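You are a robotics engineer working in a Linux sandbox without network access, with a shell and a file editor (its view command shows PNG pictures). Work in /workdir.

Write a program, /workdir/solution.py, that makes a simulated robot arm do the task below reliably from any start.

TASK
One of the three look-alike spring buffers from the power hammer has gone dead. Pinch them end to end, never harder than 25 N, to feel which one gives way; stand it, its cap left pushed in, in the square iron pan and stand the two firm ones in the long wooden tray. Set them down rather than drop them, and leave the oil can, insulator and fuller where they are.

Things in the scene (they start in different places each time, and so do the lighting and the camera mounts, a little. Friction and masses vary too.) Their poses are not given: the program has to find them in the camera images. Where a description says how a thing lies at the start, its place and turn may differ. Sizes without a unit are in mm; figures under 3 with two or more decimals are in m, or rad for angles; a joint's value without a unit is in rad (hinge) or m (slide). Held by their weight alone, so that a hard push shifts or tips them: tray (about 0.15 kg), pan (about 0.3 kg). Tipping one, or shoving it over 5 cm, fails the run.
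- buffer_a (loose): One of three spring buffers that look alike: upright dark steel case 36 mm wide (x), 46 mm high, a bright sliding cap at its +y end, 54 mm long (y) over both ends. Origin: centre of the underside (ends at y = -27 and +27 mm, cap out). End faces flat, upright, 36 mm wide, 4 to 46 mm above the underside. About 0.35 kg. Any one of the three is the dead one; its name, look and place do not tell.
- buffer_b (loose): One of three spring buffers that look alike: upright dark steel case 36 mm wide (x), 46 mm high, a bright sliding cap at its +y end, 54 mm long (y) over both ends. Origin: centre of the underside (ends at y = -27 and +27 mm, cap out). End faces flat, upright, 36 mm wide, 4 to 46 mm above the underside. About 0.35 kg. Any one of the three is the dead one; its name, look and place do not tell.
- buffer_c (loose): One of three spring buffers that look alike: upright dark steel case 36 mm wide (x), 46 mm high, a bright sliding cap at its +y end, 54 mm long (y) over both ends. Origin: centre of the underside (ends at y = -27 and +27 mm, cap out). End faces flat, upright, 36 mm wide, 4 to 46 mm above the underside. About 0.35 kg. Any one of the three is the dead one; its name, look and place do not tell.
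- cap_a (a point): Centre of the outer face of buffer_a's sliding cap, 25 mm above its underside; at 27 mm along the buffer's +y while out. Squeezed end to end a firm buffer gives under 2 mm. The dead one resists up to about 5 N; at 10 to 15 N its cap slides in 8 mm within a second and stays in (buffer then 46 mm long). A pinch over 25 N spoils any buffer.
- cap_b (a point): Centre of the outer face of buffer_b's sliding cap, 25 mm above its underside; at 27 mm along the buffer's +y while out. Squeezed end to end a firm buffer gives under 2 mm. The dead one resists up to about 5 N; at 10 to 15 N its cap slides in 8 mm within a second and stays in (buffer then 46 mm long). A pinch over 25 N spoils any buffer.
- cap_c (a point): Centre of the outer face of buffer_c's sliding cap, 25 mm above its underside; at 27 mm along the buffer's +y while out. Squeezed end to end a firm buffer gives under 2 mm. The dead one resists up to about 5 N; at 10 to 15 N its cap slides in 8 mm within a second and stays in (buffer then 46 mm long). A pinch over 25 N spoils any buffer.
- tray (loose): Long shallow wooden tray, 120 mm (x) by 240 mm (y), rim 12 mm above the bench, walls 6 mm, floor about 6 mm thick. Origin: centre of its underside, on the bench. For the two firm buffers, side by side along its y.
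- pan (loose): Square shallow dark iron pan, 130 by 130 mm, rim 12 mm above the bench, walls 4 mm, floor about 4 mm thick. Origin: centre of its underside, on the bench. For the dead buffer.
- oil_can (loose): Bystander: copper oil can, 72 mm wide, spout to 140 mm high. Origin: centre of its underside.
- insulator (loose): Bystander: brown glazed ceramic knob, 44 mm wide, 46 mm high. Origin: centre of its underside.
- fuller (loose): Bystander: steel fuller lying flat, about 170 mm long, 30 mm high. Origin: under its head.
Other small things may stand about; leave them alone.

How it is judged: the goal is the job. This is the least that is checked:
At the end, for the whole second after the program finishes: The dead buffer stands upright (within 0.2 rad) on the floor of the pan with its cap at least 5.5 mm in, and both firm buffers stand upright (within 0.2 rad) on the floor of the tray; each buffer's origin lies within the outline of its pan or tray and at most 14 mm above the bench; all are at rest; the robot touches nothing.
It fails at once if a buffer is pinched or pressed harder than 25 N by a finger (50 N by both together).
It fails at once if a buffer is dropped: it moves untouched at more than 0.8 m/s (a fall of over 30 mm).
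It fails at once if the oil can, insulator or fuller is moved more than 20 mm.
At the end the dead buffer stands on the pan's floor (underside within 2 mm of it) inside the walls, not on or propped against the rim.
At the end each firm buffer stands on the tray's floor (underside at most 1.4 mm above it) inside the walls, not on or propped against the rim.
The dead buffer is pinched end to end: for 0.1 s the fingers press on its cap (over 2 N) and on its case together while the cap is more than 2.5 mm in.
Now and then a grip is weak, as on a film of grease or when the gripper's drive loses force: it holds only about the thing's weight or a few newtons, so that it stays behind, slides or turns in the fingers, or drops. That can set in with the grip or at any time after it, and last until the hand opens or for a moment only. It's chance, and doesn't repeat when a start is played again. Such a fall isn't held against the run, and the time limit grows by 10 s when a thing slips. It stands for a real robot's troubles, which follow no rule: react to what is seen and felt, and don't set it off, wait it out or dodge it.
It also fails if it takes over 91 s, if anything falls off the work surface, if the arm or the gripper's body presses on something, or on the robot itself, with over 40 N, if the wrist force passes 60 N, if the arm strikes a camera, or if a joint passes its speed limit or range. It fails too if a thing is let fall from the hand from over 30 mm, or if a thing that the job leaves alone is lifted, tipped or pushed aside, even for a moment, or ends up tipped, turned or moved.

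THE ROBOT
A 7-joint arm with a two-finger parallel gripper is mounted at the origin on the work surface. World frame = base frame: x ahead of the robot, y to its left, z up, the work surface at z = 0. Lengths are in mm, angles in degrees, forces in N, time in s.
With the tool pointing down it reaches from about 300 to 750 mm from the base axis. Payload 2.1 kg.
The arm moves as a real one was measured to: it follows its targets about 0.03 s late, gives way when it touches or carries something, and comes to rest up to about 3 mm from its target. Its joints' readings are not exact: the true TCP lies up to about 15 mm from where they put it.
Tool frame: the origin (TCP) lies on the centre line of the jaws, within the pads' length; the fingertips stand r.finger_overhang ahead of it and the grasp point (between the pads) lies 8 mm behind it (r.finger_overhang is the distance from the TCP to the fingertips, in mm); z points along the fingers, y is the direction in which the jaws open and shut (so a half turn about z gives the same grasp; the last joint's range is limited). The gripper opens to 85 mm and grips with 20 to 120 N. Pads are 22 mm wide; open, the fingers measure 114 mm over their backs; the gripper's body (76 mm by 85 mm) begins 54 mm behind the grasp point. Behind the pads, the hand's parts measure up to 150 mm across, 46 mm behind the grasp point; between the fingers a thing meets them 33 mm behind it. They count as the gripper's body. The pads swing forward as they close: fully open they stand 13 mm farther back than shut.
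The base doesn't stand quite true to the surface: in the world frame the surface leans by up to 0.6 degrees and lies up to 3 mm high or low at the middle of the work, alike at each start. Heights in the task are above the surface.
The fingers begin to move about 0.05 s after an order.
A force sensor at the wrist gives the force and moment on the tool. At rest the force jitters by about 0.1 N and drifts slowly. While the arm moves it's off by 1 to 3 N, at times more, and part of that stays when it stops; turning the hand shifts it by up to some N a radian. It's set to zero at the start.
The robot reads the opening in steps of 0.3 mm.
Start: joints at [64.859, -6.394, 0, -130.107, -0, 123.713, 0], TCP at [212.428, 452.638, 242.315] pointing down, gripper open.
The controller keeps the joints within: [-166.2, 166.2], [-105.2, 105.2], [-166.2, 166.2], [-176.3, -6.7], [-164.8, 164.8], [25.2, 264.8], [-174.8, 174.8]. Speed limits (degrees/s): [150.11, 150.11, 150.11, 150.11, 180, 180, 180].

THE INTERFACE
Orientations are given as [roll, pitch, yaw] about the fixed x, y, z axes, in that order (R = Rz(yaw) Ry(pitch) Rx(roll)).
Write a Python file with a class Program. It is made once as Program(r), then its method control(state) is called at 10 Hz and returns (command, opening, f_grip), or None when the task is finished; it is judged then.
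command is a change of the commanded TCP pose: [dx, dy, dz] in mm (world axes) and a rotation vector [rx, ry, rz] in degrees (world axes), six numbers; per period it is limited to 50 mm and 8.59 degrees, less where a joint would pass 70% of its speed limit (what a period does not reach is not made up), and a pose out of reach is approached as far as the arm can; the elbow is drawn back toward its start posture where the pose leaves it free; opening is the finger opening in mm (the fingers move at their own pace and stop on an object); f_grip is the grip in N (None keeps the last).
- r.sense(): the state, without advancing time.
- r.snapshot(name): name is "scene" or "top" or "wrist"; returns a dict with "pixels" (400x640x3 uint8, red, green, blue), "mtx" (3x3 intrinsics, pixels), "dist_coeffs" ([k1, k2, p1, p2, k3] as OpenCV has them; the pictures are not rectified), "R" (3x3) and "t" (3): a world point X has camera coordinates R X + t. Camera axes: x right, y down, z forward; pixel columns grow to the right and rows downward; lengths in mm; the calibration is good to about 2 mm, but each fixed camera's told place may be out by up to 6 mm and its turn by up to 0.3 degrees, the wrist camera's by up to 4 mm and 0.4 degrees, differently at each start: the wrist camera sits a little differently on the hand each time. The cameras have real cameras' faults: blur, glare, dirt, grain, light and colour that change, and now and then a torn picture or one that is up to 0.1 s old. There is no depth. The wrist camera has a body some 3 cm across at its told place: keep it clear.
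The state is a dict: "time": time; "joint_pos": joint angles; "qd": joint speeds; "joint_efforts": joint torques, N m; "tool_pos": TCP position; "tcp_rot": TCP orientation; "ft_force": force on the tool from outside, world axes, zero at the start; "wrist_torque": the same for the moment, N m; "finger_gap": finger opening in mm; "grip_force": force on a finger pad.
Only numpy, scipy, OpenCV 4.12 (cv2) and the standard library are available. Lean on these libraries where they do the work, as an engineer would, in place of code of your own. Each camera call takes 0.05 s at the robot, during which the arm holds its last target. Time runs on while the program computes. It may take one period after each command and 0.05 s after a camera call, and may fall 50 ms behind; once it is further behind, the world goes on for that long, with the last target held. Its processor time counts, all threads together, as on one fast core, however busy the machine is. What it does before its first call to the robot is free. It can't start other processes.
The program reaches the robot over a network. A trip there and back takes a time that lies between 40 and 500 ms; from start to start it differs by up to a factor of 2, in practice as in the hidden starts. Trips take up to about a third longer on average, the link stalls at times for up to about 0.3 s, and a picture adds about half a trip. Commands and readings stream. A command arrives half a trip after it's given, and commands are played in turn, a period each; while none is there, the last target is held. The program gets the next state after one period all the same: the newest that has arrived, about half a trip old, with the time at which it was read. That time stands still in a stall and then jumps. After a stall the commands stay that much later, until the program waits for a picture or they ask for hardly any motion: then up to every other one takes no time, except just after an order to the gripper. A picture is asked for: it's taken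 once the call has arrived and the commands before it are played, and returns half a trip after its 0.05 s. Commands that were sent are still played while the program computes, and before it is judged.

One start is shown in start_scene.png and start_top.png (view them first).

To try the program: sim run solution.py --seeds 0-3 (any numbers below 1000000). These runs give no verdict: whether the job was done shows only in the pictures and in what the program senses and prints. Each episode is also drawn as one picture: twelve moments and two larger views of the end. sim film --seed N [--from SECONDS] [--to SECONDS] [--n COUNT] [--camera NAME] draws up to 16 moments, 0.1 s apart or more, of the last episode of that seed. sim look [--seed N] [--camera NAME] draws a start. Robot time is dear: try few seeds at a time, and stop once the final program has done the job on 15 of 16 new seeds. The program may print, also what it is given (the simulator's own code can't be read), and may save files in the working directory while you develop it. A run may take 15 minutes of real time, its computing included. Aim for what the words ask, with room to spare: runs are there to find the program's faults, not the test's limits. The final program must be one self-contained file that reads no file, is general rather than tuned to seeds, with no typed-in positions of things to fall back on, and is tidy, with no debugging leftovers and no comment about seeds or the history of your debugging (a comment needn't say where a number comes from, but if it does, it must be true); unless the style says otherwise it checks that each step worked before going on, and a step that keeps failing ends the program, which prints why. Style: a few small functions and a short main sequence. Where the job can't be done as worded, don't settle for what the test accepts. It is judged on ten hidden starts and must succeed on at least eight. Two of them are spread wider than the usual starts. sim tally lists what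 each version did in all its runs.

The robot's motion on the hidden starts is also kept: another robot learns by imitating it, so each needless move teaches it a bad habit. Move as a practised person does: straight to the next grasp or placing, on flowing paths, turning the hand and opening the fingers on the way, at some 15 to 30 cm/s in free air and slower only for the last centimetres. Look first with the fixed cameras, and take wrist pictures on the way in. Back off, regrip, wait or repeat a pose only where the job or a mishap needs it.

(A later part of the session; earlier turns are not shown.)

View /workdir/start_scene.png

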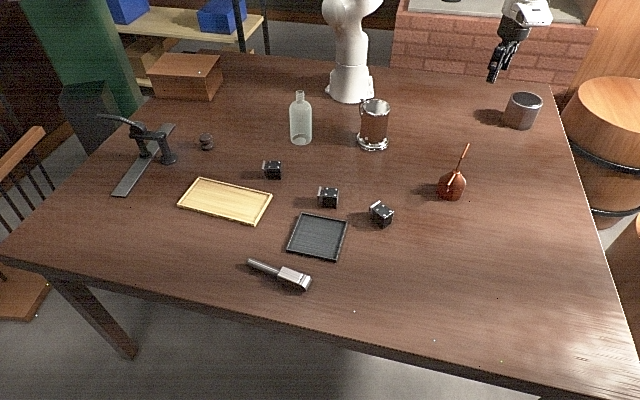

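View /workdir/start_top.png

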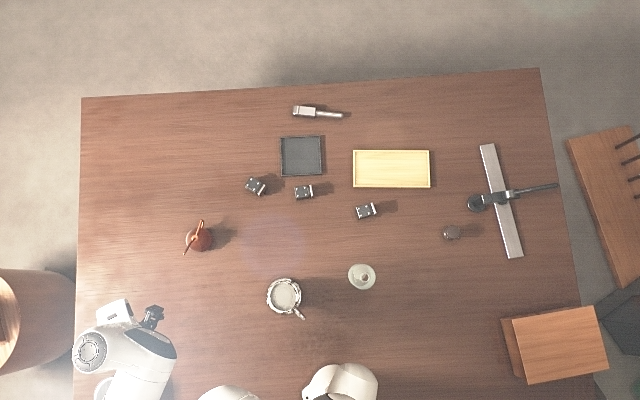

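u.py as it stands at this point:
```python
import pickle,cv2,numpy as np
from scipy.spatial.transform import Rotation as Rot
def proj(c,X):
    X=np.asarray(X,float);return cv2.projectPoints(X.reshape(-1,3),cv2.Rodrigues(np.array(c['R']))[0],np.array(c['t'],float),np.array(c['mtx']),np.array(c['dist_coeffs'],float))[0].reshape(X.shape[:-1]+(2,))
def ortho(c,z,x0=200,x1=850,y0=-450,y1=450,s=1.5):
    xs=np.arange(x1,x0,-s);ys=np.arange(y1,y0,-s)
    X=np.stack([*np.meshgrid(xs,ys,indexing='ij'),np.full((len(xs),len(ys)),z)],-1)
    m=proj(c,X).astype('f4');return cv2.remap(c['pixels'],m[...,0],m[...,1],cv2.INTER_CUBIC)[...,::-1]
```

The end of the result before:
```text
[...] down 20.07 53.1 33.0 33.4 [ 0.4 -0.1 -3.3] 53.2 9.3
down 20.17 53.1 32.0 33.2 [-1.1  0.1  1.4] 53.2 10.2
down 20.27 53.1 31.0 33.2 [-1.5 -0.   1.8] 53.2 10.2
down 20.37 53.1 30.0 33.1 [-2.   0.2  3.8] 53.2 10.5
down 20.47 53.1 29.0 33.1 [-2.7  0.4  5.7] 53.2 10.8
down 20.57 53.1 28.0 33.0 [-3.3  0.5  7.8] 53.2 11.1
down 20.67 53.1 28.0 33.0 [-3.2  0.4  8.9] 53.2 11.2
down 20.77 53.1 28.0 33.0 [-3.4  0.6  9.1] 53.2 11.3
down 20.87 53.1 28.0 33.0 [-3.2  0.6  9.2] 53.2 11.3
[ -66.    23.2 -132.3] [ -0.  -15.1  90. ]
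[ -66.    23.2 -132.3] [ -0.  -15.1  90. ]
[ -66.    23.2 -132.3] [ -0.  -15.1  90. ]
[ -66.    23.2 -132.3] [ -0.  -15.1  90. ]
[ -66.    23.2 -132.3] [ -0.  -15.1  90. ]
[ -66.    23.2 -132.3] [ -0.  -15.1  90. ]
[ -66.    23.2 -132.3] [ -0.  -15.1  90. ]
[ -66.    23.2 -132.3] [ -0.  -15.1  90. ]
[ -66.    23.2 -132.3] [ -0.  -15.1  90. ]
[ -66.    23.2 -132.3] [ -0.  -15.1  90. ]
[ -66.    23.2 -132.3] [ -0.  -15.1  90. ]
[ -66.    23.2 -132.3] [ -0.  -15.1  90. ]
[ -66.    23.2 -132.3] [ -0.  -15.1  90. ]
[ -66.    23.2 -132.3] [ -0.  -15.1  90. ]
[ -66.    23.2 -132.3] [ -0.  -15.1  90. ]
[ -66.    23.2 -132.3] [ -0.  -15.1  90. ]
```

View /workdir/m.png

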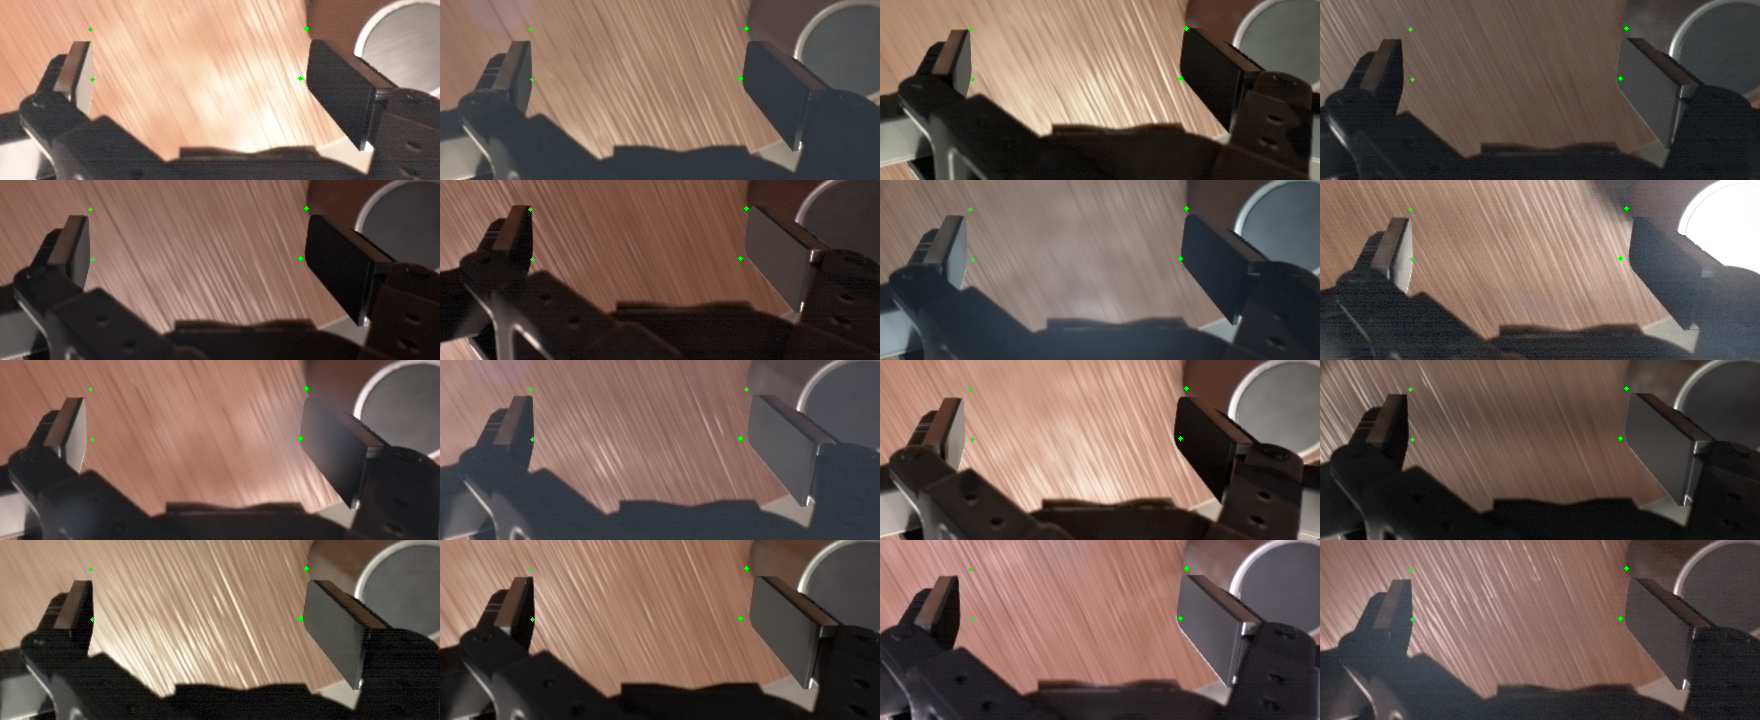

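```bash
cd /workdir; python3 -c "
from u import *
D=[pickle.load(open(f'd/s{i}.pk','rb')) for i in range(16)]
def tri(d,top,sc):
  X=np.array([630-top[1],520-top[0],20.]);A=np.zeros((3,3));b=np.zeros(3)
  c=d['top'];o=-c['R'].T@c['t'];rays=[(o,X-o)]
  c=d['scene'];u=np.array([400+(sc[0]+.5)*110/300-.5,120+(sc[1]+.5)*110/300-.5,1]);rays.append((-c['R'].T@c['t'],c['R'].T@np.linalg.inv(c['mtx'])@u))
  for o,v in rays:
    v=v/np.linalg.norm(v);P=np.eye(3)-np.outer(v,v);A+=P;b+=P@o
  return np.linalg.solve(A,b)
for i,pts in [(0,[((98,150),(155,165)),((28,157),(222,114)),((157,135),(98,168))]),(2,[((88,131),(165,217)),((42,74),(215,203)),((124,181),(132,189))]),(3,[((123,182),(138,126)),((55,196),(203,75)),((180,162),(84,137))])]:
  P=[tri(D[i],*p) for p in pts];print([p.round() for p in P],[np.hypot(*(p-P[0])[:2]).round() for p in P])
I=[cv2.resize(d[n]['pixels'][a:a+150,b:b+200,::-1],None,fx=4,fy=4,interpolation=cv2.INTER_CUBIC) for d in D[1:2] for n,a,b in(('top',180,180),('scene',80,270))]
cv2.imwrite('m.png',np.hstack(I))
d=D[1]
for n,p in (('scene',[294,145]),('scene',[365,150])):
  c=d[n];o=-c['R'].T@c['t'];v=c['R'].T@np.linalg.inv(c['mtx'])@np.r_[p,1];X=o-v*o[2]/v[2];print(X,[proj(c,X+[0,0,z]).round() for z in (100,150,200)])
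"
```

View /workdir/m.png

```text
[array([472., 406.,  84.]), array([457., 453., 149.]), array([486., 350.,  81.])] [np.float64(0.0), np.float64(49.0), np.float64(58.0)]
[array([490., 415.,  85.]), array([534., 441., 149.]), array([443., 385.,  76.])] [np.float64(0.0), np.float64(51.0), np.float64(56.0)]
[array([442., 381.,  72.]), array([422., 429., 133.]), array([462., 329.,  63.])] [np.float64(0.0), np.float64(52.0), np.float64(57.0)]
[322.13738973 -95.63708709   0.        ] [array([293., 120.]), array([293., 106.]), array([292.,  92.])]
[285.26586784 139.61105252   0.        ] [array([369., 125.]), array([370., 111.]), array([373.,  97.])]
```

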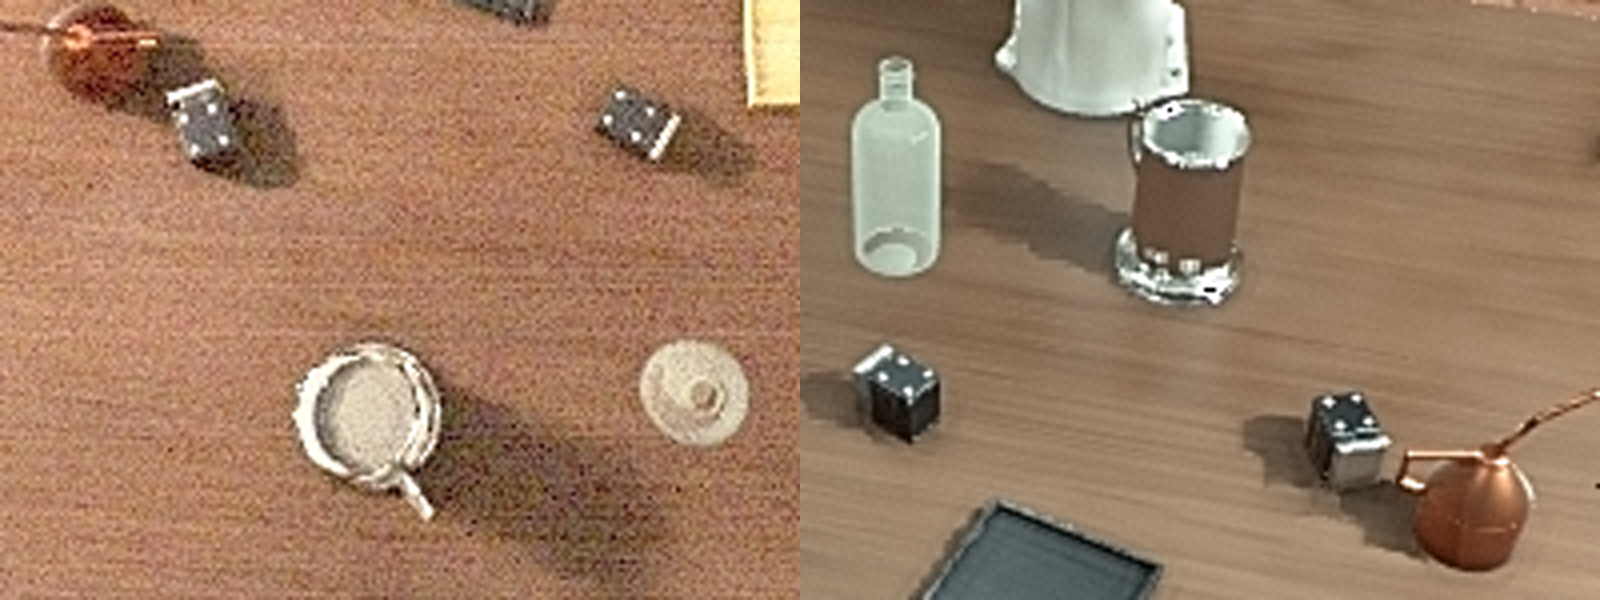

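```bash
cd /workdir; cat > p1.py <<'E'
"""Pinch three spring buffers; stand the dead one in the pan and the firm ones in the tray.

Units are mm, degrees, N and s. A flat pose is (x, y, yaw). The "map" is the bench as the top
camera sees it; the wrist camera gives the shift from the map to the arm's own readings.
"""
from dataclasses import dataclass

import cv2
import numpy as np
from scipy.ndimage import maximum_filter
from scipy.optimize import minimize
from scipy.spatial.transform import Rotation

cv2.setNumThreads(1)

BENCH_CENTRE, BENCH_HALF = (520, 0), (330, 500)   # searched area: all that the arm can reach
BUFFER_TOP, RIVET_TOP, RIM = 46, 47.5, 12
LENGTH_OUT, LENGTH_IN, WIDTH = 54, 46, 36


class Failure(Exception):
    """A step that keeps failing; it ends the program."""


def turn(yaw):
    c, s = np.cos(np.radians(yaw)), np.sin(np.radians(yaw))
    return np.array([[c, -s], [s, c]])


def wrap(angle, period=360):
    return (angle + period / 2) % period - period / 2


# ---------------------------------------------------------------- how things look from above
# Each pattern gives (brightness, redness) at (u, v) in the thing's own frame.

def box(u, v, half_u, half_v):
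    return np.clip(0.5 + np.minimum(half_u - abs(u), half_v - abs(v)) / 2, 0, 1)


def disc(u, v, radius):
    return np.clip(0.5 + (radius - np.hypot(u, v)) / 2, 0, 1)


def rivets(u, v):
    return disc(abs(u) - 11.1, abs(v + 7) - 12.5, 3.2)


def buffer_pattern(u, v, length=LENGTH_OUT):
    body, cap = box(u, v + 27 - length / 2, 18, length / 2), box(u, v + 30 - length, 18, 3)
    return rivets(u, v) + 0.8 * cap - 0.3 * body, -body


def pushed_pattern(u, v):
    return buffer_pattern(u, v, LENGTH_IN)


def tray_pattern(u, v):
    return box(u, v, 60, 120), None


def pan_pattern(u, v):
    return -box(u, v, 65, 65), -box(u, v, 65, 65)


def can_pattern(u, v):
    return -disc(u, v, 36), disc(u, v, 36)


def insulator_pattern(u, v):
    return -disc(u, v, 22), -disc(u, v, 22)


# ---------------------------------------------------------------- finding them in pictures

def project(cam, points):
    pixels = cv2.projectPoints(points.reshape(-1, 3), cv2.Rodrigues(cam["R"])[0], cam["t"],
                               cam["mtx"], np.asarray(cam["dist_coeffs"], float))[0]
    return pixels.reshape(points.shape[:-1] + (2,)).astype(np.float32)


def sample(image, pixels):
    return cv2.remap(image, pixels, None, cv2.INTER_LINEAR, borderMode=cv2.BORDER_REPLICATE)


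def grid(half, step):
    axes = [np.arange(-(h // step), h // step + 1) * step for h in half]
    return np.stack(np.meshgrid(*axes, indexing="ij"), -1).astype(float)


def at_height(xy, z):
    return np.concatenate([xy, np.full(xy.shape[:-1] + (1,), float(z))], -1)


def blur(image, sigma):
    return cv2.GaussianBlur(np.float32(image), (0, 0), sigma)


class Plane:
    """A picture redrawn on a level plane, as maps of brightness and redness."""

    def __init__(self, cam, z, centre, half, step):
        self.step, self.xy = step, grid(half, step) + centre
        rgb = sample(blur(cam["pixels"], 0.6), project(cam, at_height(self.xy, z)))
        red, green, blue = np.moveaxis(rgb, -1, 0)
        self.maps = (green + blue) / 2, blur((2 * red - green - blue) / (red + green + blue + 30), 1)

    def match(self, pattern, half, yaws, detail=None):
        """Correlation with the pattern, per yaw and cell; brightness coarser than detail is ignored."""
        def fine(image):
            return image - blur(image, detail / self.step) if detail else image

        cells = grid(half, self.step)
        pad = [n // 2 for n in cells.shape[:2]]
        maps = [np.pad(m, [(n, n) for n in pad], "edge") for m in (fine(self.maps[0]), self.maps[1])]
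        scores = []
        for yaw in yaws:
            light, colour = pattern(*np.moveaxis(cells @ turn(yaw), -1, 0))
            pairs = zip(maps, (None if light is None else fine(light), colour))
            scores.append(np.mean([cv2.matchTemplate(m, blur(t, 0.7), cv2.TM_CCOEFF_NORMED)
                                   for m, t in pairs if t is not None], 0))
        return np.array(scores)

    def peaks(self, scores, yaws, count, apart=40, avoid=()):
        """The best (pose, score) pairs, apart from each other and from the places to avoid."""
        best, found = scores.max(0), []
        for place in avoid:
            best[np.linalg.norm(self.xy - place[:2], axis=-1) < apart] = -1
        for _ in range(count):
            i, j = np.unravel_index(best.argmax(), best.shape)
            found.append((np.r_[self.xy[i, j], yaws[scores[:, i, j].argmax()]], best[i, j]))
            best[np.linalg.norm(self.xy - self.xy[i, j], axis=-1) < apart] = -1
        return found


def find(cams, pattern, z, half, yaws, step, count=1, detail=None, avoid=()):
    """Search the bench. The top camera gives the pose; the scene camera seconds it."""
    top, scene = (Plane(cam, z, BENCH_CENTRE, BENCH_HALF, step) for cam in cams)
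    seconded = maximum_filter(scene.match(pattern, half, yaws, detail), (1,) + (24 // step + 1,) * 2)
    scores = 0.7 * top.match(pattern, half, yaws, detail) + 0.3 * seconded
    return top.peaks(scores, yaws, count, avoid=avoid)


def can_heading(cams, centre):
    """Direction of the oil can's spout, from the thin lines that spout and handle make."""
    t = np.linspace(0.3, 1, 10)[:, None]
    wire = np.r_[[0, 0, 77] + t * [50, 0, 63], [0, 0, 77] + t * [-55, 0, -7]]
    yaws = np.arange(0, 360, 6)
    points = np.array([np.c_[wire[:, :2] @ turn(yaw).T + centre, wire[:, 2]] for yaw in yaws])
    total = 0
    for cam in cams:
        red = cam["pixels"][..., 0]
        ridge, pixels = abs(blur(red, 0.7) - blur(red, 2)), project(cam, points)
        total += np.max([np.sqrt(sample(ridge, pixels + np.float32(d))).mean(1)
                         for d in grid((5, 5), 1).reshape(-1, 2)], 0)
    return yaws[total.argmax()]


def fit_rivets(cam, pose, bench_z):
    """Refine a buffer's pose on its four rivets; returns pose, height of its underside, score."""
    cells = grid((16, 18), 1) - [0, 7]
    model = blur(rivets(cells[..., 0], cells[..., 1]), 0.8)
    grey = blur(cam["pixels"].mean(2), 0.8)
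    lens = -cam["R"].T @ cam["t"]
    seen = np.r_[pose[:2], bench_z + RIVET_TOP]

    def place(p):       # p[2] moves along the line of sight
        point = seen + [p[0], p[1], 0]
        return point + (lens - point) * 3 * p[2] / (lens[2] - point[2]), pose[2] + 3 * p[3]

    def misfit(p):
        point, yaw = place(p)
        patch = sample(grey, project(cam, at_height(cells @ turn(yaw).T + point[:2], point[2])))
        return -cv2.matchTemplate(patch - blur(patch, 4), model, cv2.TM_CCOEFF_NORMED).item()

    model -= blur(model, 4)
    best = minimize(misfit, np.zeros(4), method="Nelder-Mead",
                    options=dict(initial_simplex=1.5 * np.eye(5, 4) - 0.3, xatol=0.08, fatol=0.002, maxfev=150))
    point, yaw = place(best.x)
    return np.r_[point[:2], yaw], point[2] - RIVET_TOP, -best.fun


def sight_buffer(cam, near, bench_z, reach, avoid=()):
    """The upright buffer within reach of a place in a wrist picture: (pose, underside z, length)."""
    plane = Plane(cam, bench_z + BUFFER_TOP, near[:2], (reach + 40,) * 2, 2)
    far = np.linalg.norm(plane.xy - near[:2], axis=-1) > reach
    yaws, fits = np.arange(0, 360, 10), []
    for pattern, length in ((buffer_pattern, LENGTH_OUT), (pushed_pattern, LENGTH_IN)):
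        scores = np.where(far, -1, plane.match(pattern, (36, 36), yaws, detail=5))
        fits += [(score, pose, length) for pose, score in plane.peaks(scores, yaws, 1, 30, avoid)]
    score, pose, length = max(fits, key=lambda fit: fit[0])
    pose, z, rivet_score = fit_rivets(cam, pose, bench_z)
    return pose, z, length, score, rivet_score
E
cat > t1.py <<'E'
from p1 import *
import pickle,time,sys,glob
def tall(r): return lambda u,v:(disc(u,v,r),-disc(u,v,r))
def test(cams,single=False):
    t=time.process_time()
    B=find(cams,buffer_pattern,46,(36,36),np.arange(0,360,10),2,4,5)
    T=find(cams,tray_pattern,10,(140,140),np.arange(-90,90,5),4,1)
    P=find(cams,pan_pattern,10,(96,96),np.arange(-45,45,5),4,2)
    C=find(cams,can_pattern,25,(50,50),[0],2,2)
    N=find(cams,insulator_pattern,30,(32,32),[0],2,2,avoid=[b[0] for b in B[:3]]+[C[0][0]])
    h=can_heading(cams,C[0][0][:2])
    top=Plane(cams[0],100,BENCH_CENTRE,BENCH_HALF,4)
    L=top.peaks(np.concatenate([top.match(tall(r),(r+16,)*2,[0]) for r in (36,48)]),[36,48],3,80)
    f=lambda X:np.round([x[1] for x in X],2)
    print(round(time.process_time()-t,2),f(B),f(T),f(P),f(C),f(N),f(L),h)
    im=cams[0]['pixels'][...,::-1].copy();im=cv2.resize(im,None,fx=1.5,fy=1.5)
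    def poly(p,hx,hy,z,col):
        X=at_height(np.array([[hx,hy],[hx,-hy],[-hx,-hy],[-hx,hy],[0,hy+10.]])@turn(p[2]).T+p[:2],z)
        cv2.polylines(im,[np.int32((project(cams[0],X)*1.5+.25)*8)],True,col,1,cv2.LINE_AA,3)
    for b in B[:3]: poly(b[0],20,29,46,(0,255,0))
    poly(T[0][0],60,120,10,(255,0,0));poly(P[0][0],65,65,10,(0,255,255));poly(np.r_[C[0][0][:2],h-90],10,55,72,(255,255,0));poly(N[0][0],22,22,30,(255,0,255))
    for l in L:
        if l[1]>.6: poly(np.r_[l[0][:2],0],l[0][2],l[0][2],100,(0,0,255))
    return im[130:480,230:730]
if __name__=='__main__':
  D=[pickle.load(open(f'd/s{i}.pk','rb')) for i in range(16)]
  I=[test((d['top'],d['scene'])) for d in D]
  cv2.imwrite('m.png',np.vstack([np.hstack(I[i:i+4]) for i in range(0,16,4)]))
  for fn,idx in (('e1',[0,1,2,3,4,7]),('e2',[0,1,2,4,5,6,8,9,10])):
    L,P=pickle.load(open(f'd/{fn}.pk','rb'))
    for i in idx:
        c=P[i];t=time.process_time();r=sight_buffer(c,c['st']['tool_pos'],0,36);print(fn,i,c['st']['tool_pos'].round(),*[np.round(x,2) for x in r],round(time.process_time()-t,2))
E
python3 t1.py
```

View /workdir/m.png

```text
2.0 [0.76 0.72 0.68 0.54] [0.95] [0.38 0.34] [0.65 0.45] [0.44 0.42] [0.93 0.86 0.69] 108
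1.89 [0.77 0.76 0.73 0.53] [0.95] [0.8  0.48] [0.72 0.45] [0.55 0.47] [0.93 0.85 0.59] 96
1.93 [0.8  0.78 0.76 0.55] [0.93] [0.69 0.41] [0.7  0.51] [0.52 0.42] [0.92 0.84 0.62] 30
1.93 [0.73 0.68 0.65 0.48] [0.89] [0.43 0.38] [0.59 0.48] [0.52 0.51] [0.89 0.62 0.62] 114
1.94 [0.78 0.76 0.76 0.5 ] [0.92] [0.79 0.48] [0.67 0.57] [0.54 0.43] [0.93 0.85 0.63] 36
1.95 [0.72 0.71 0.67 0.49] [0.9] [0.67 0.45] [0.57 0.47] [0.49 0.45] [0.58 0.58 0.56] 48
2.0 [0.74 0.73 0.72 0.54] [0.96] [0.64 0.48] [0.66 0.5 ] [0.59 0.45] [0.88 0.65 0.62] 138
1.93 [0.78 0.73 0.73 0.49] [0.89] [0.73 0.45] [0.63 0.52] [0.61 0.48] [0.93 0.86 0.64] 66
1.94 [0.78 0.78 0.77 0.47] [0.94] [0.52 0.44] [0.59 0.48] [0.5  0.39] [0.93 0.65 0.64] 348
1.9 [0.69 0.66 0.65 0.49] [0.91] [0.41 0.37] [0.64 0.41] [0.48 0.36] [0.94 0.85 0.58] 42
1.82 [0.72 0.7  0.7  0.46] [0.96] [0.62 0.4 ] [0.67 0.49] [0.5  0.36] [0.59 0.58 0.57] 36
1.42 [0.75 0.74 0.71 0.46] [0.93] [0.59 0.37] [0.6  0.45] [0.5  0.41] [0.9  0.87 0.64] 18
1.46 [0.68 0.67 0.57 0.47] [0.84] [0.51 0.5 ] [0.59 0.58] [0.45 0.44] [0.81 0.6  0.59] 78
1.42 [0.78 0.75 0.68 0.53] [0.94] [0.56 0.44] [0.63 0.41] [0.52 0.44] [0.9  0.64 0.63] 108
1.46 [0.79 0.72 0.7  0.48] [0.96] [0.61 0.46] [0.58 0.47] [0.45 0.41] [0.63 0.6  0.6 ] 66
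1.46 [0.76 0.73 0.7  0.45] [0.91] [0.53 0.4 ] [0.56 0.46] [0.53 0.44] [0.91 0.81 0.64] 144
e1 0 [480.  44. 200.] [485.99  49.45  12.47] 8.91 54 0.74 0.79 0.1
e1 1 [480.  45. 129.] [485.14  50.03  12.77] 9.81 54 0.74 0.78 0.08
e1 2 [480.  45.  85.] [484.5   50.29  12.87] 10.22 54 0.74 0.87 0.08
e1 3 [480.  45.  84.] [484.33  50.17  12.88] 10.36 54 0.75 0.86 0.09
e1 4 [ 570. -114.  100.] [ 578.73 -105.1    36.93] 10.55 54 0.78 0.97 0.09
e1 7 [425. 193.  85.] [431.6  200.19  33.1 ] 9.16 54 0.74 0.97 0.09
e2 0 [484.  50.  95.] [484.96  50.27  12.68] 9.46 54 0.74 0.79 0.16
e2 1 [483.  50.  33.] [483.61  50.36  12.98] 10.68 54 0.57 0.86 0.17
e2 2 [485.  50.  35.] [484.02  53.48  13.26] 10.24 46 0.52 0.61 0.16
e2 4 [ 578. -107.   95.] [ 578.69 -105.22   36.93] 10.69 54 0.8 0.97 0.16
e2 5 [ 578. -106.   33.] [ 578.65 -104.15   36.86] 10.15 54 0.6 0.93 0.15
e2 6 [ 579. -106.   34.] [ 578.87 -104.86   36.96] 10.12 54 0.53 0.69 0.15
e2 8 [430. 201.  95.] [432.09 199.97  32.91] 8.28 54 0.78 0.96 0.15
e2 9 [430. 199.  33.] [431.54 200.72  33.04] 8.07 54 0.5 0.92 0.15
e2 10 [431. 199.  34.] [432.37 200.44  32.59] 7.61 54 0.41 0.65 0.15
```

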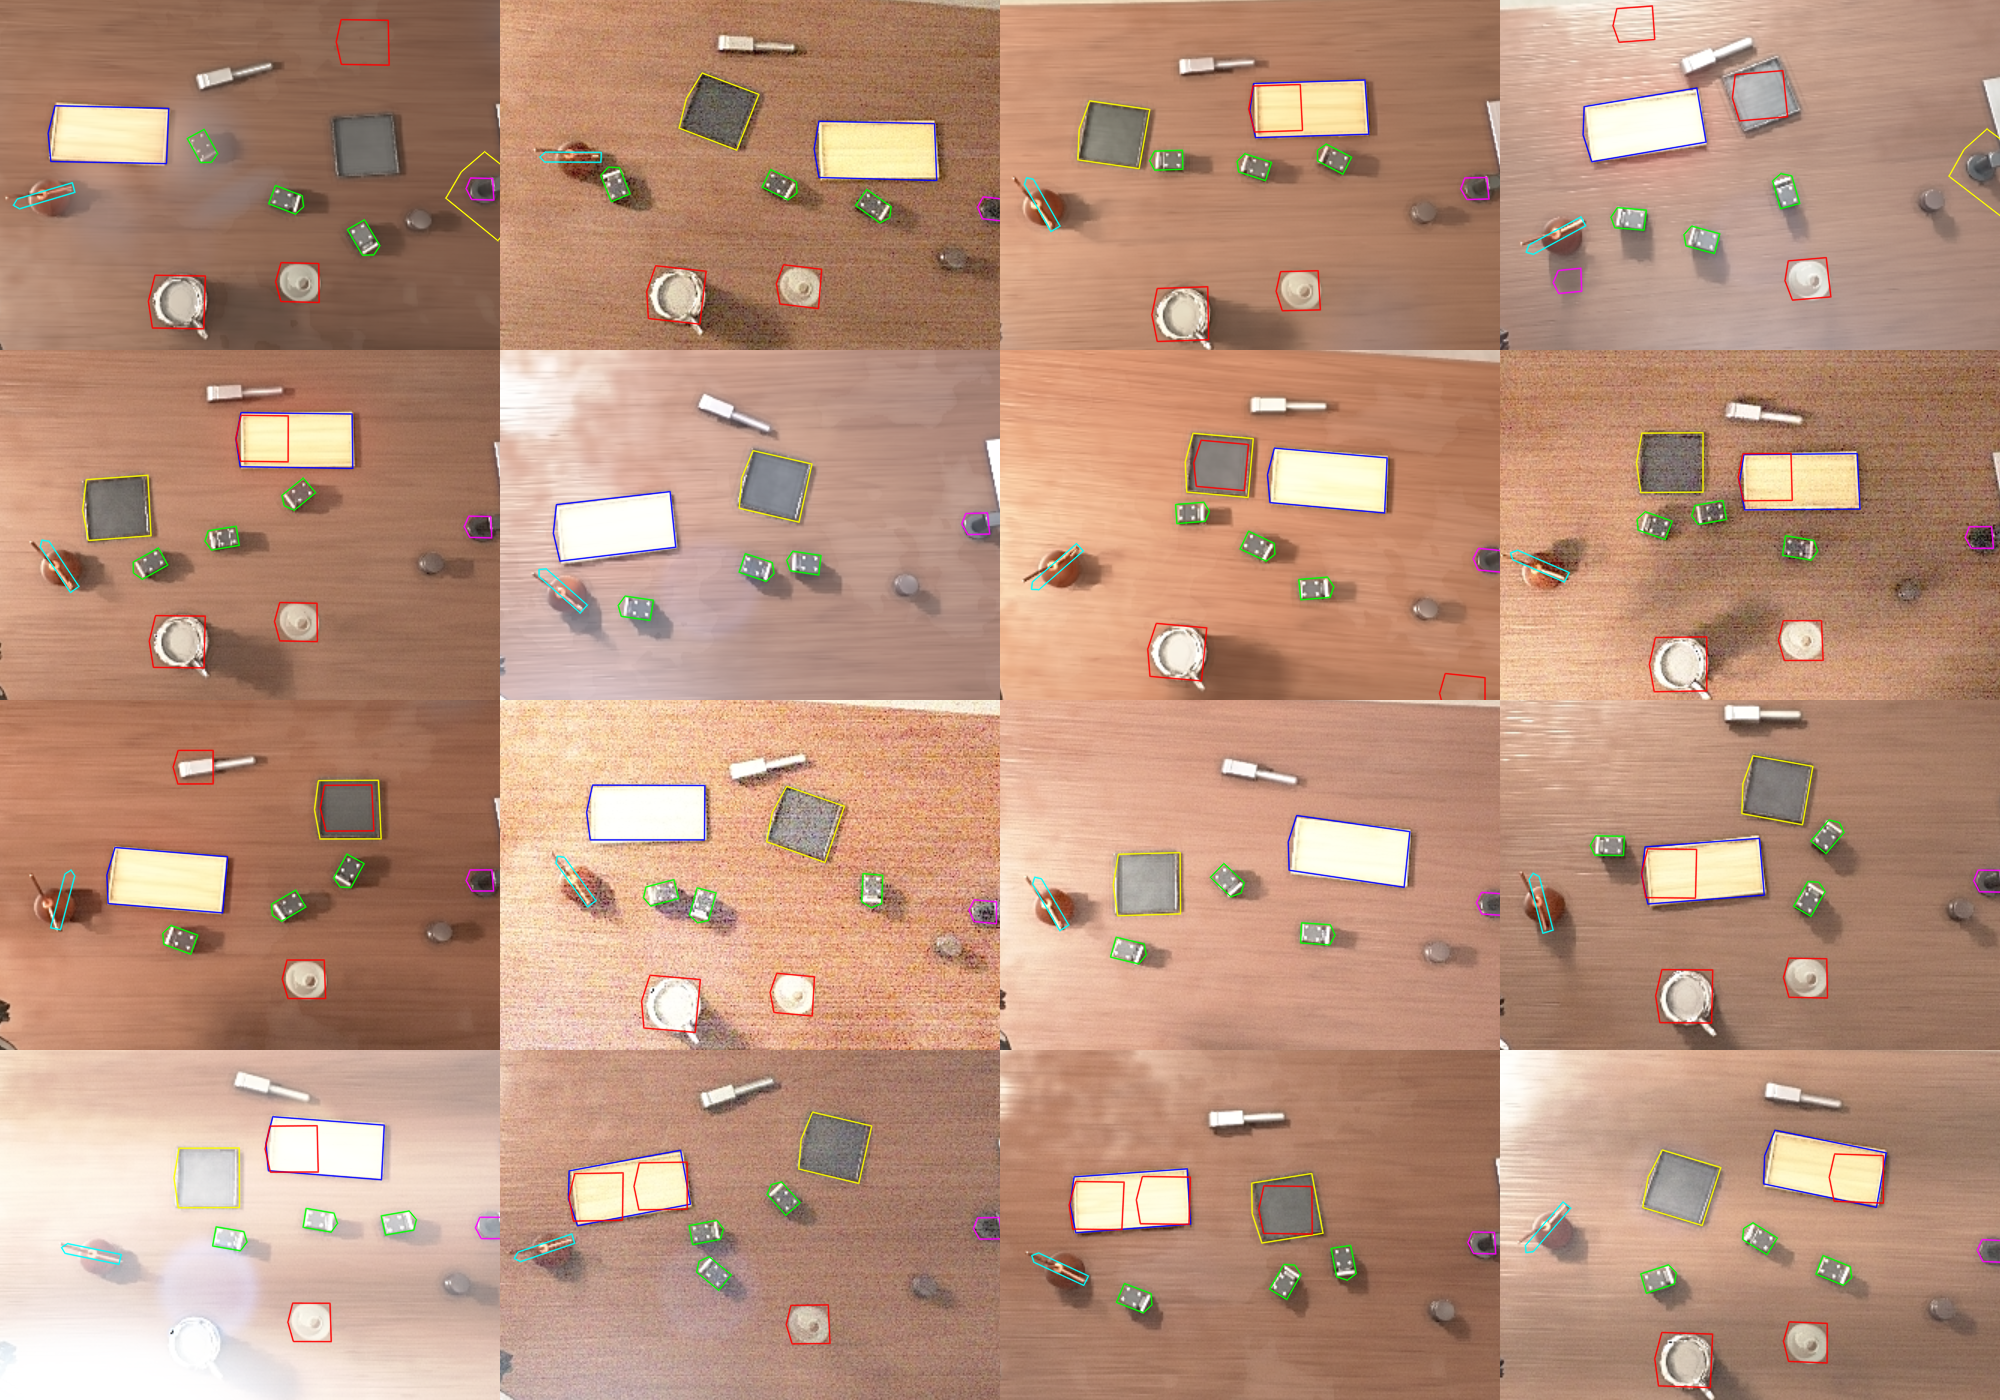

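```bash
cd /workdir; python3 -c "
from p1 import *
import pickle
D=[pickle.load(open(f'd/s{i}.pk','rb')) for i in range(16)]
I=[]
for d in D:
  for n in ('top','scene'):
    m=Plane(d[n],25,BENCH_CENTRE,BENCH_HALF,2).maps[1][::-1,::-1]
    I.append(np.uint8(np.clip(128+(m-np.median(m))*300,0,255))[20:270])
cv2.imwrite('m.png',np.vstack([np.hstack(I[i:i+4]) for i in range(0,32,4)]))"
```

View /workdir/m.png

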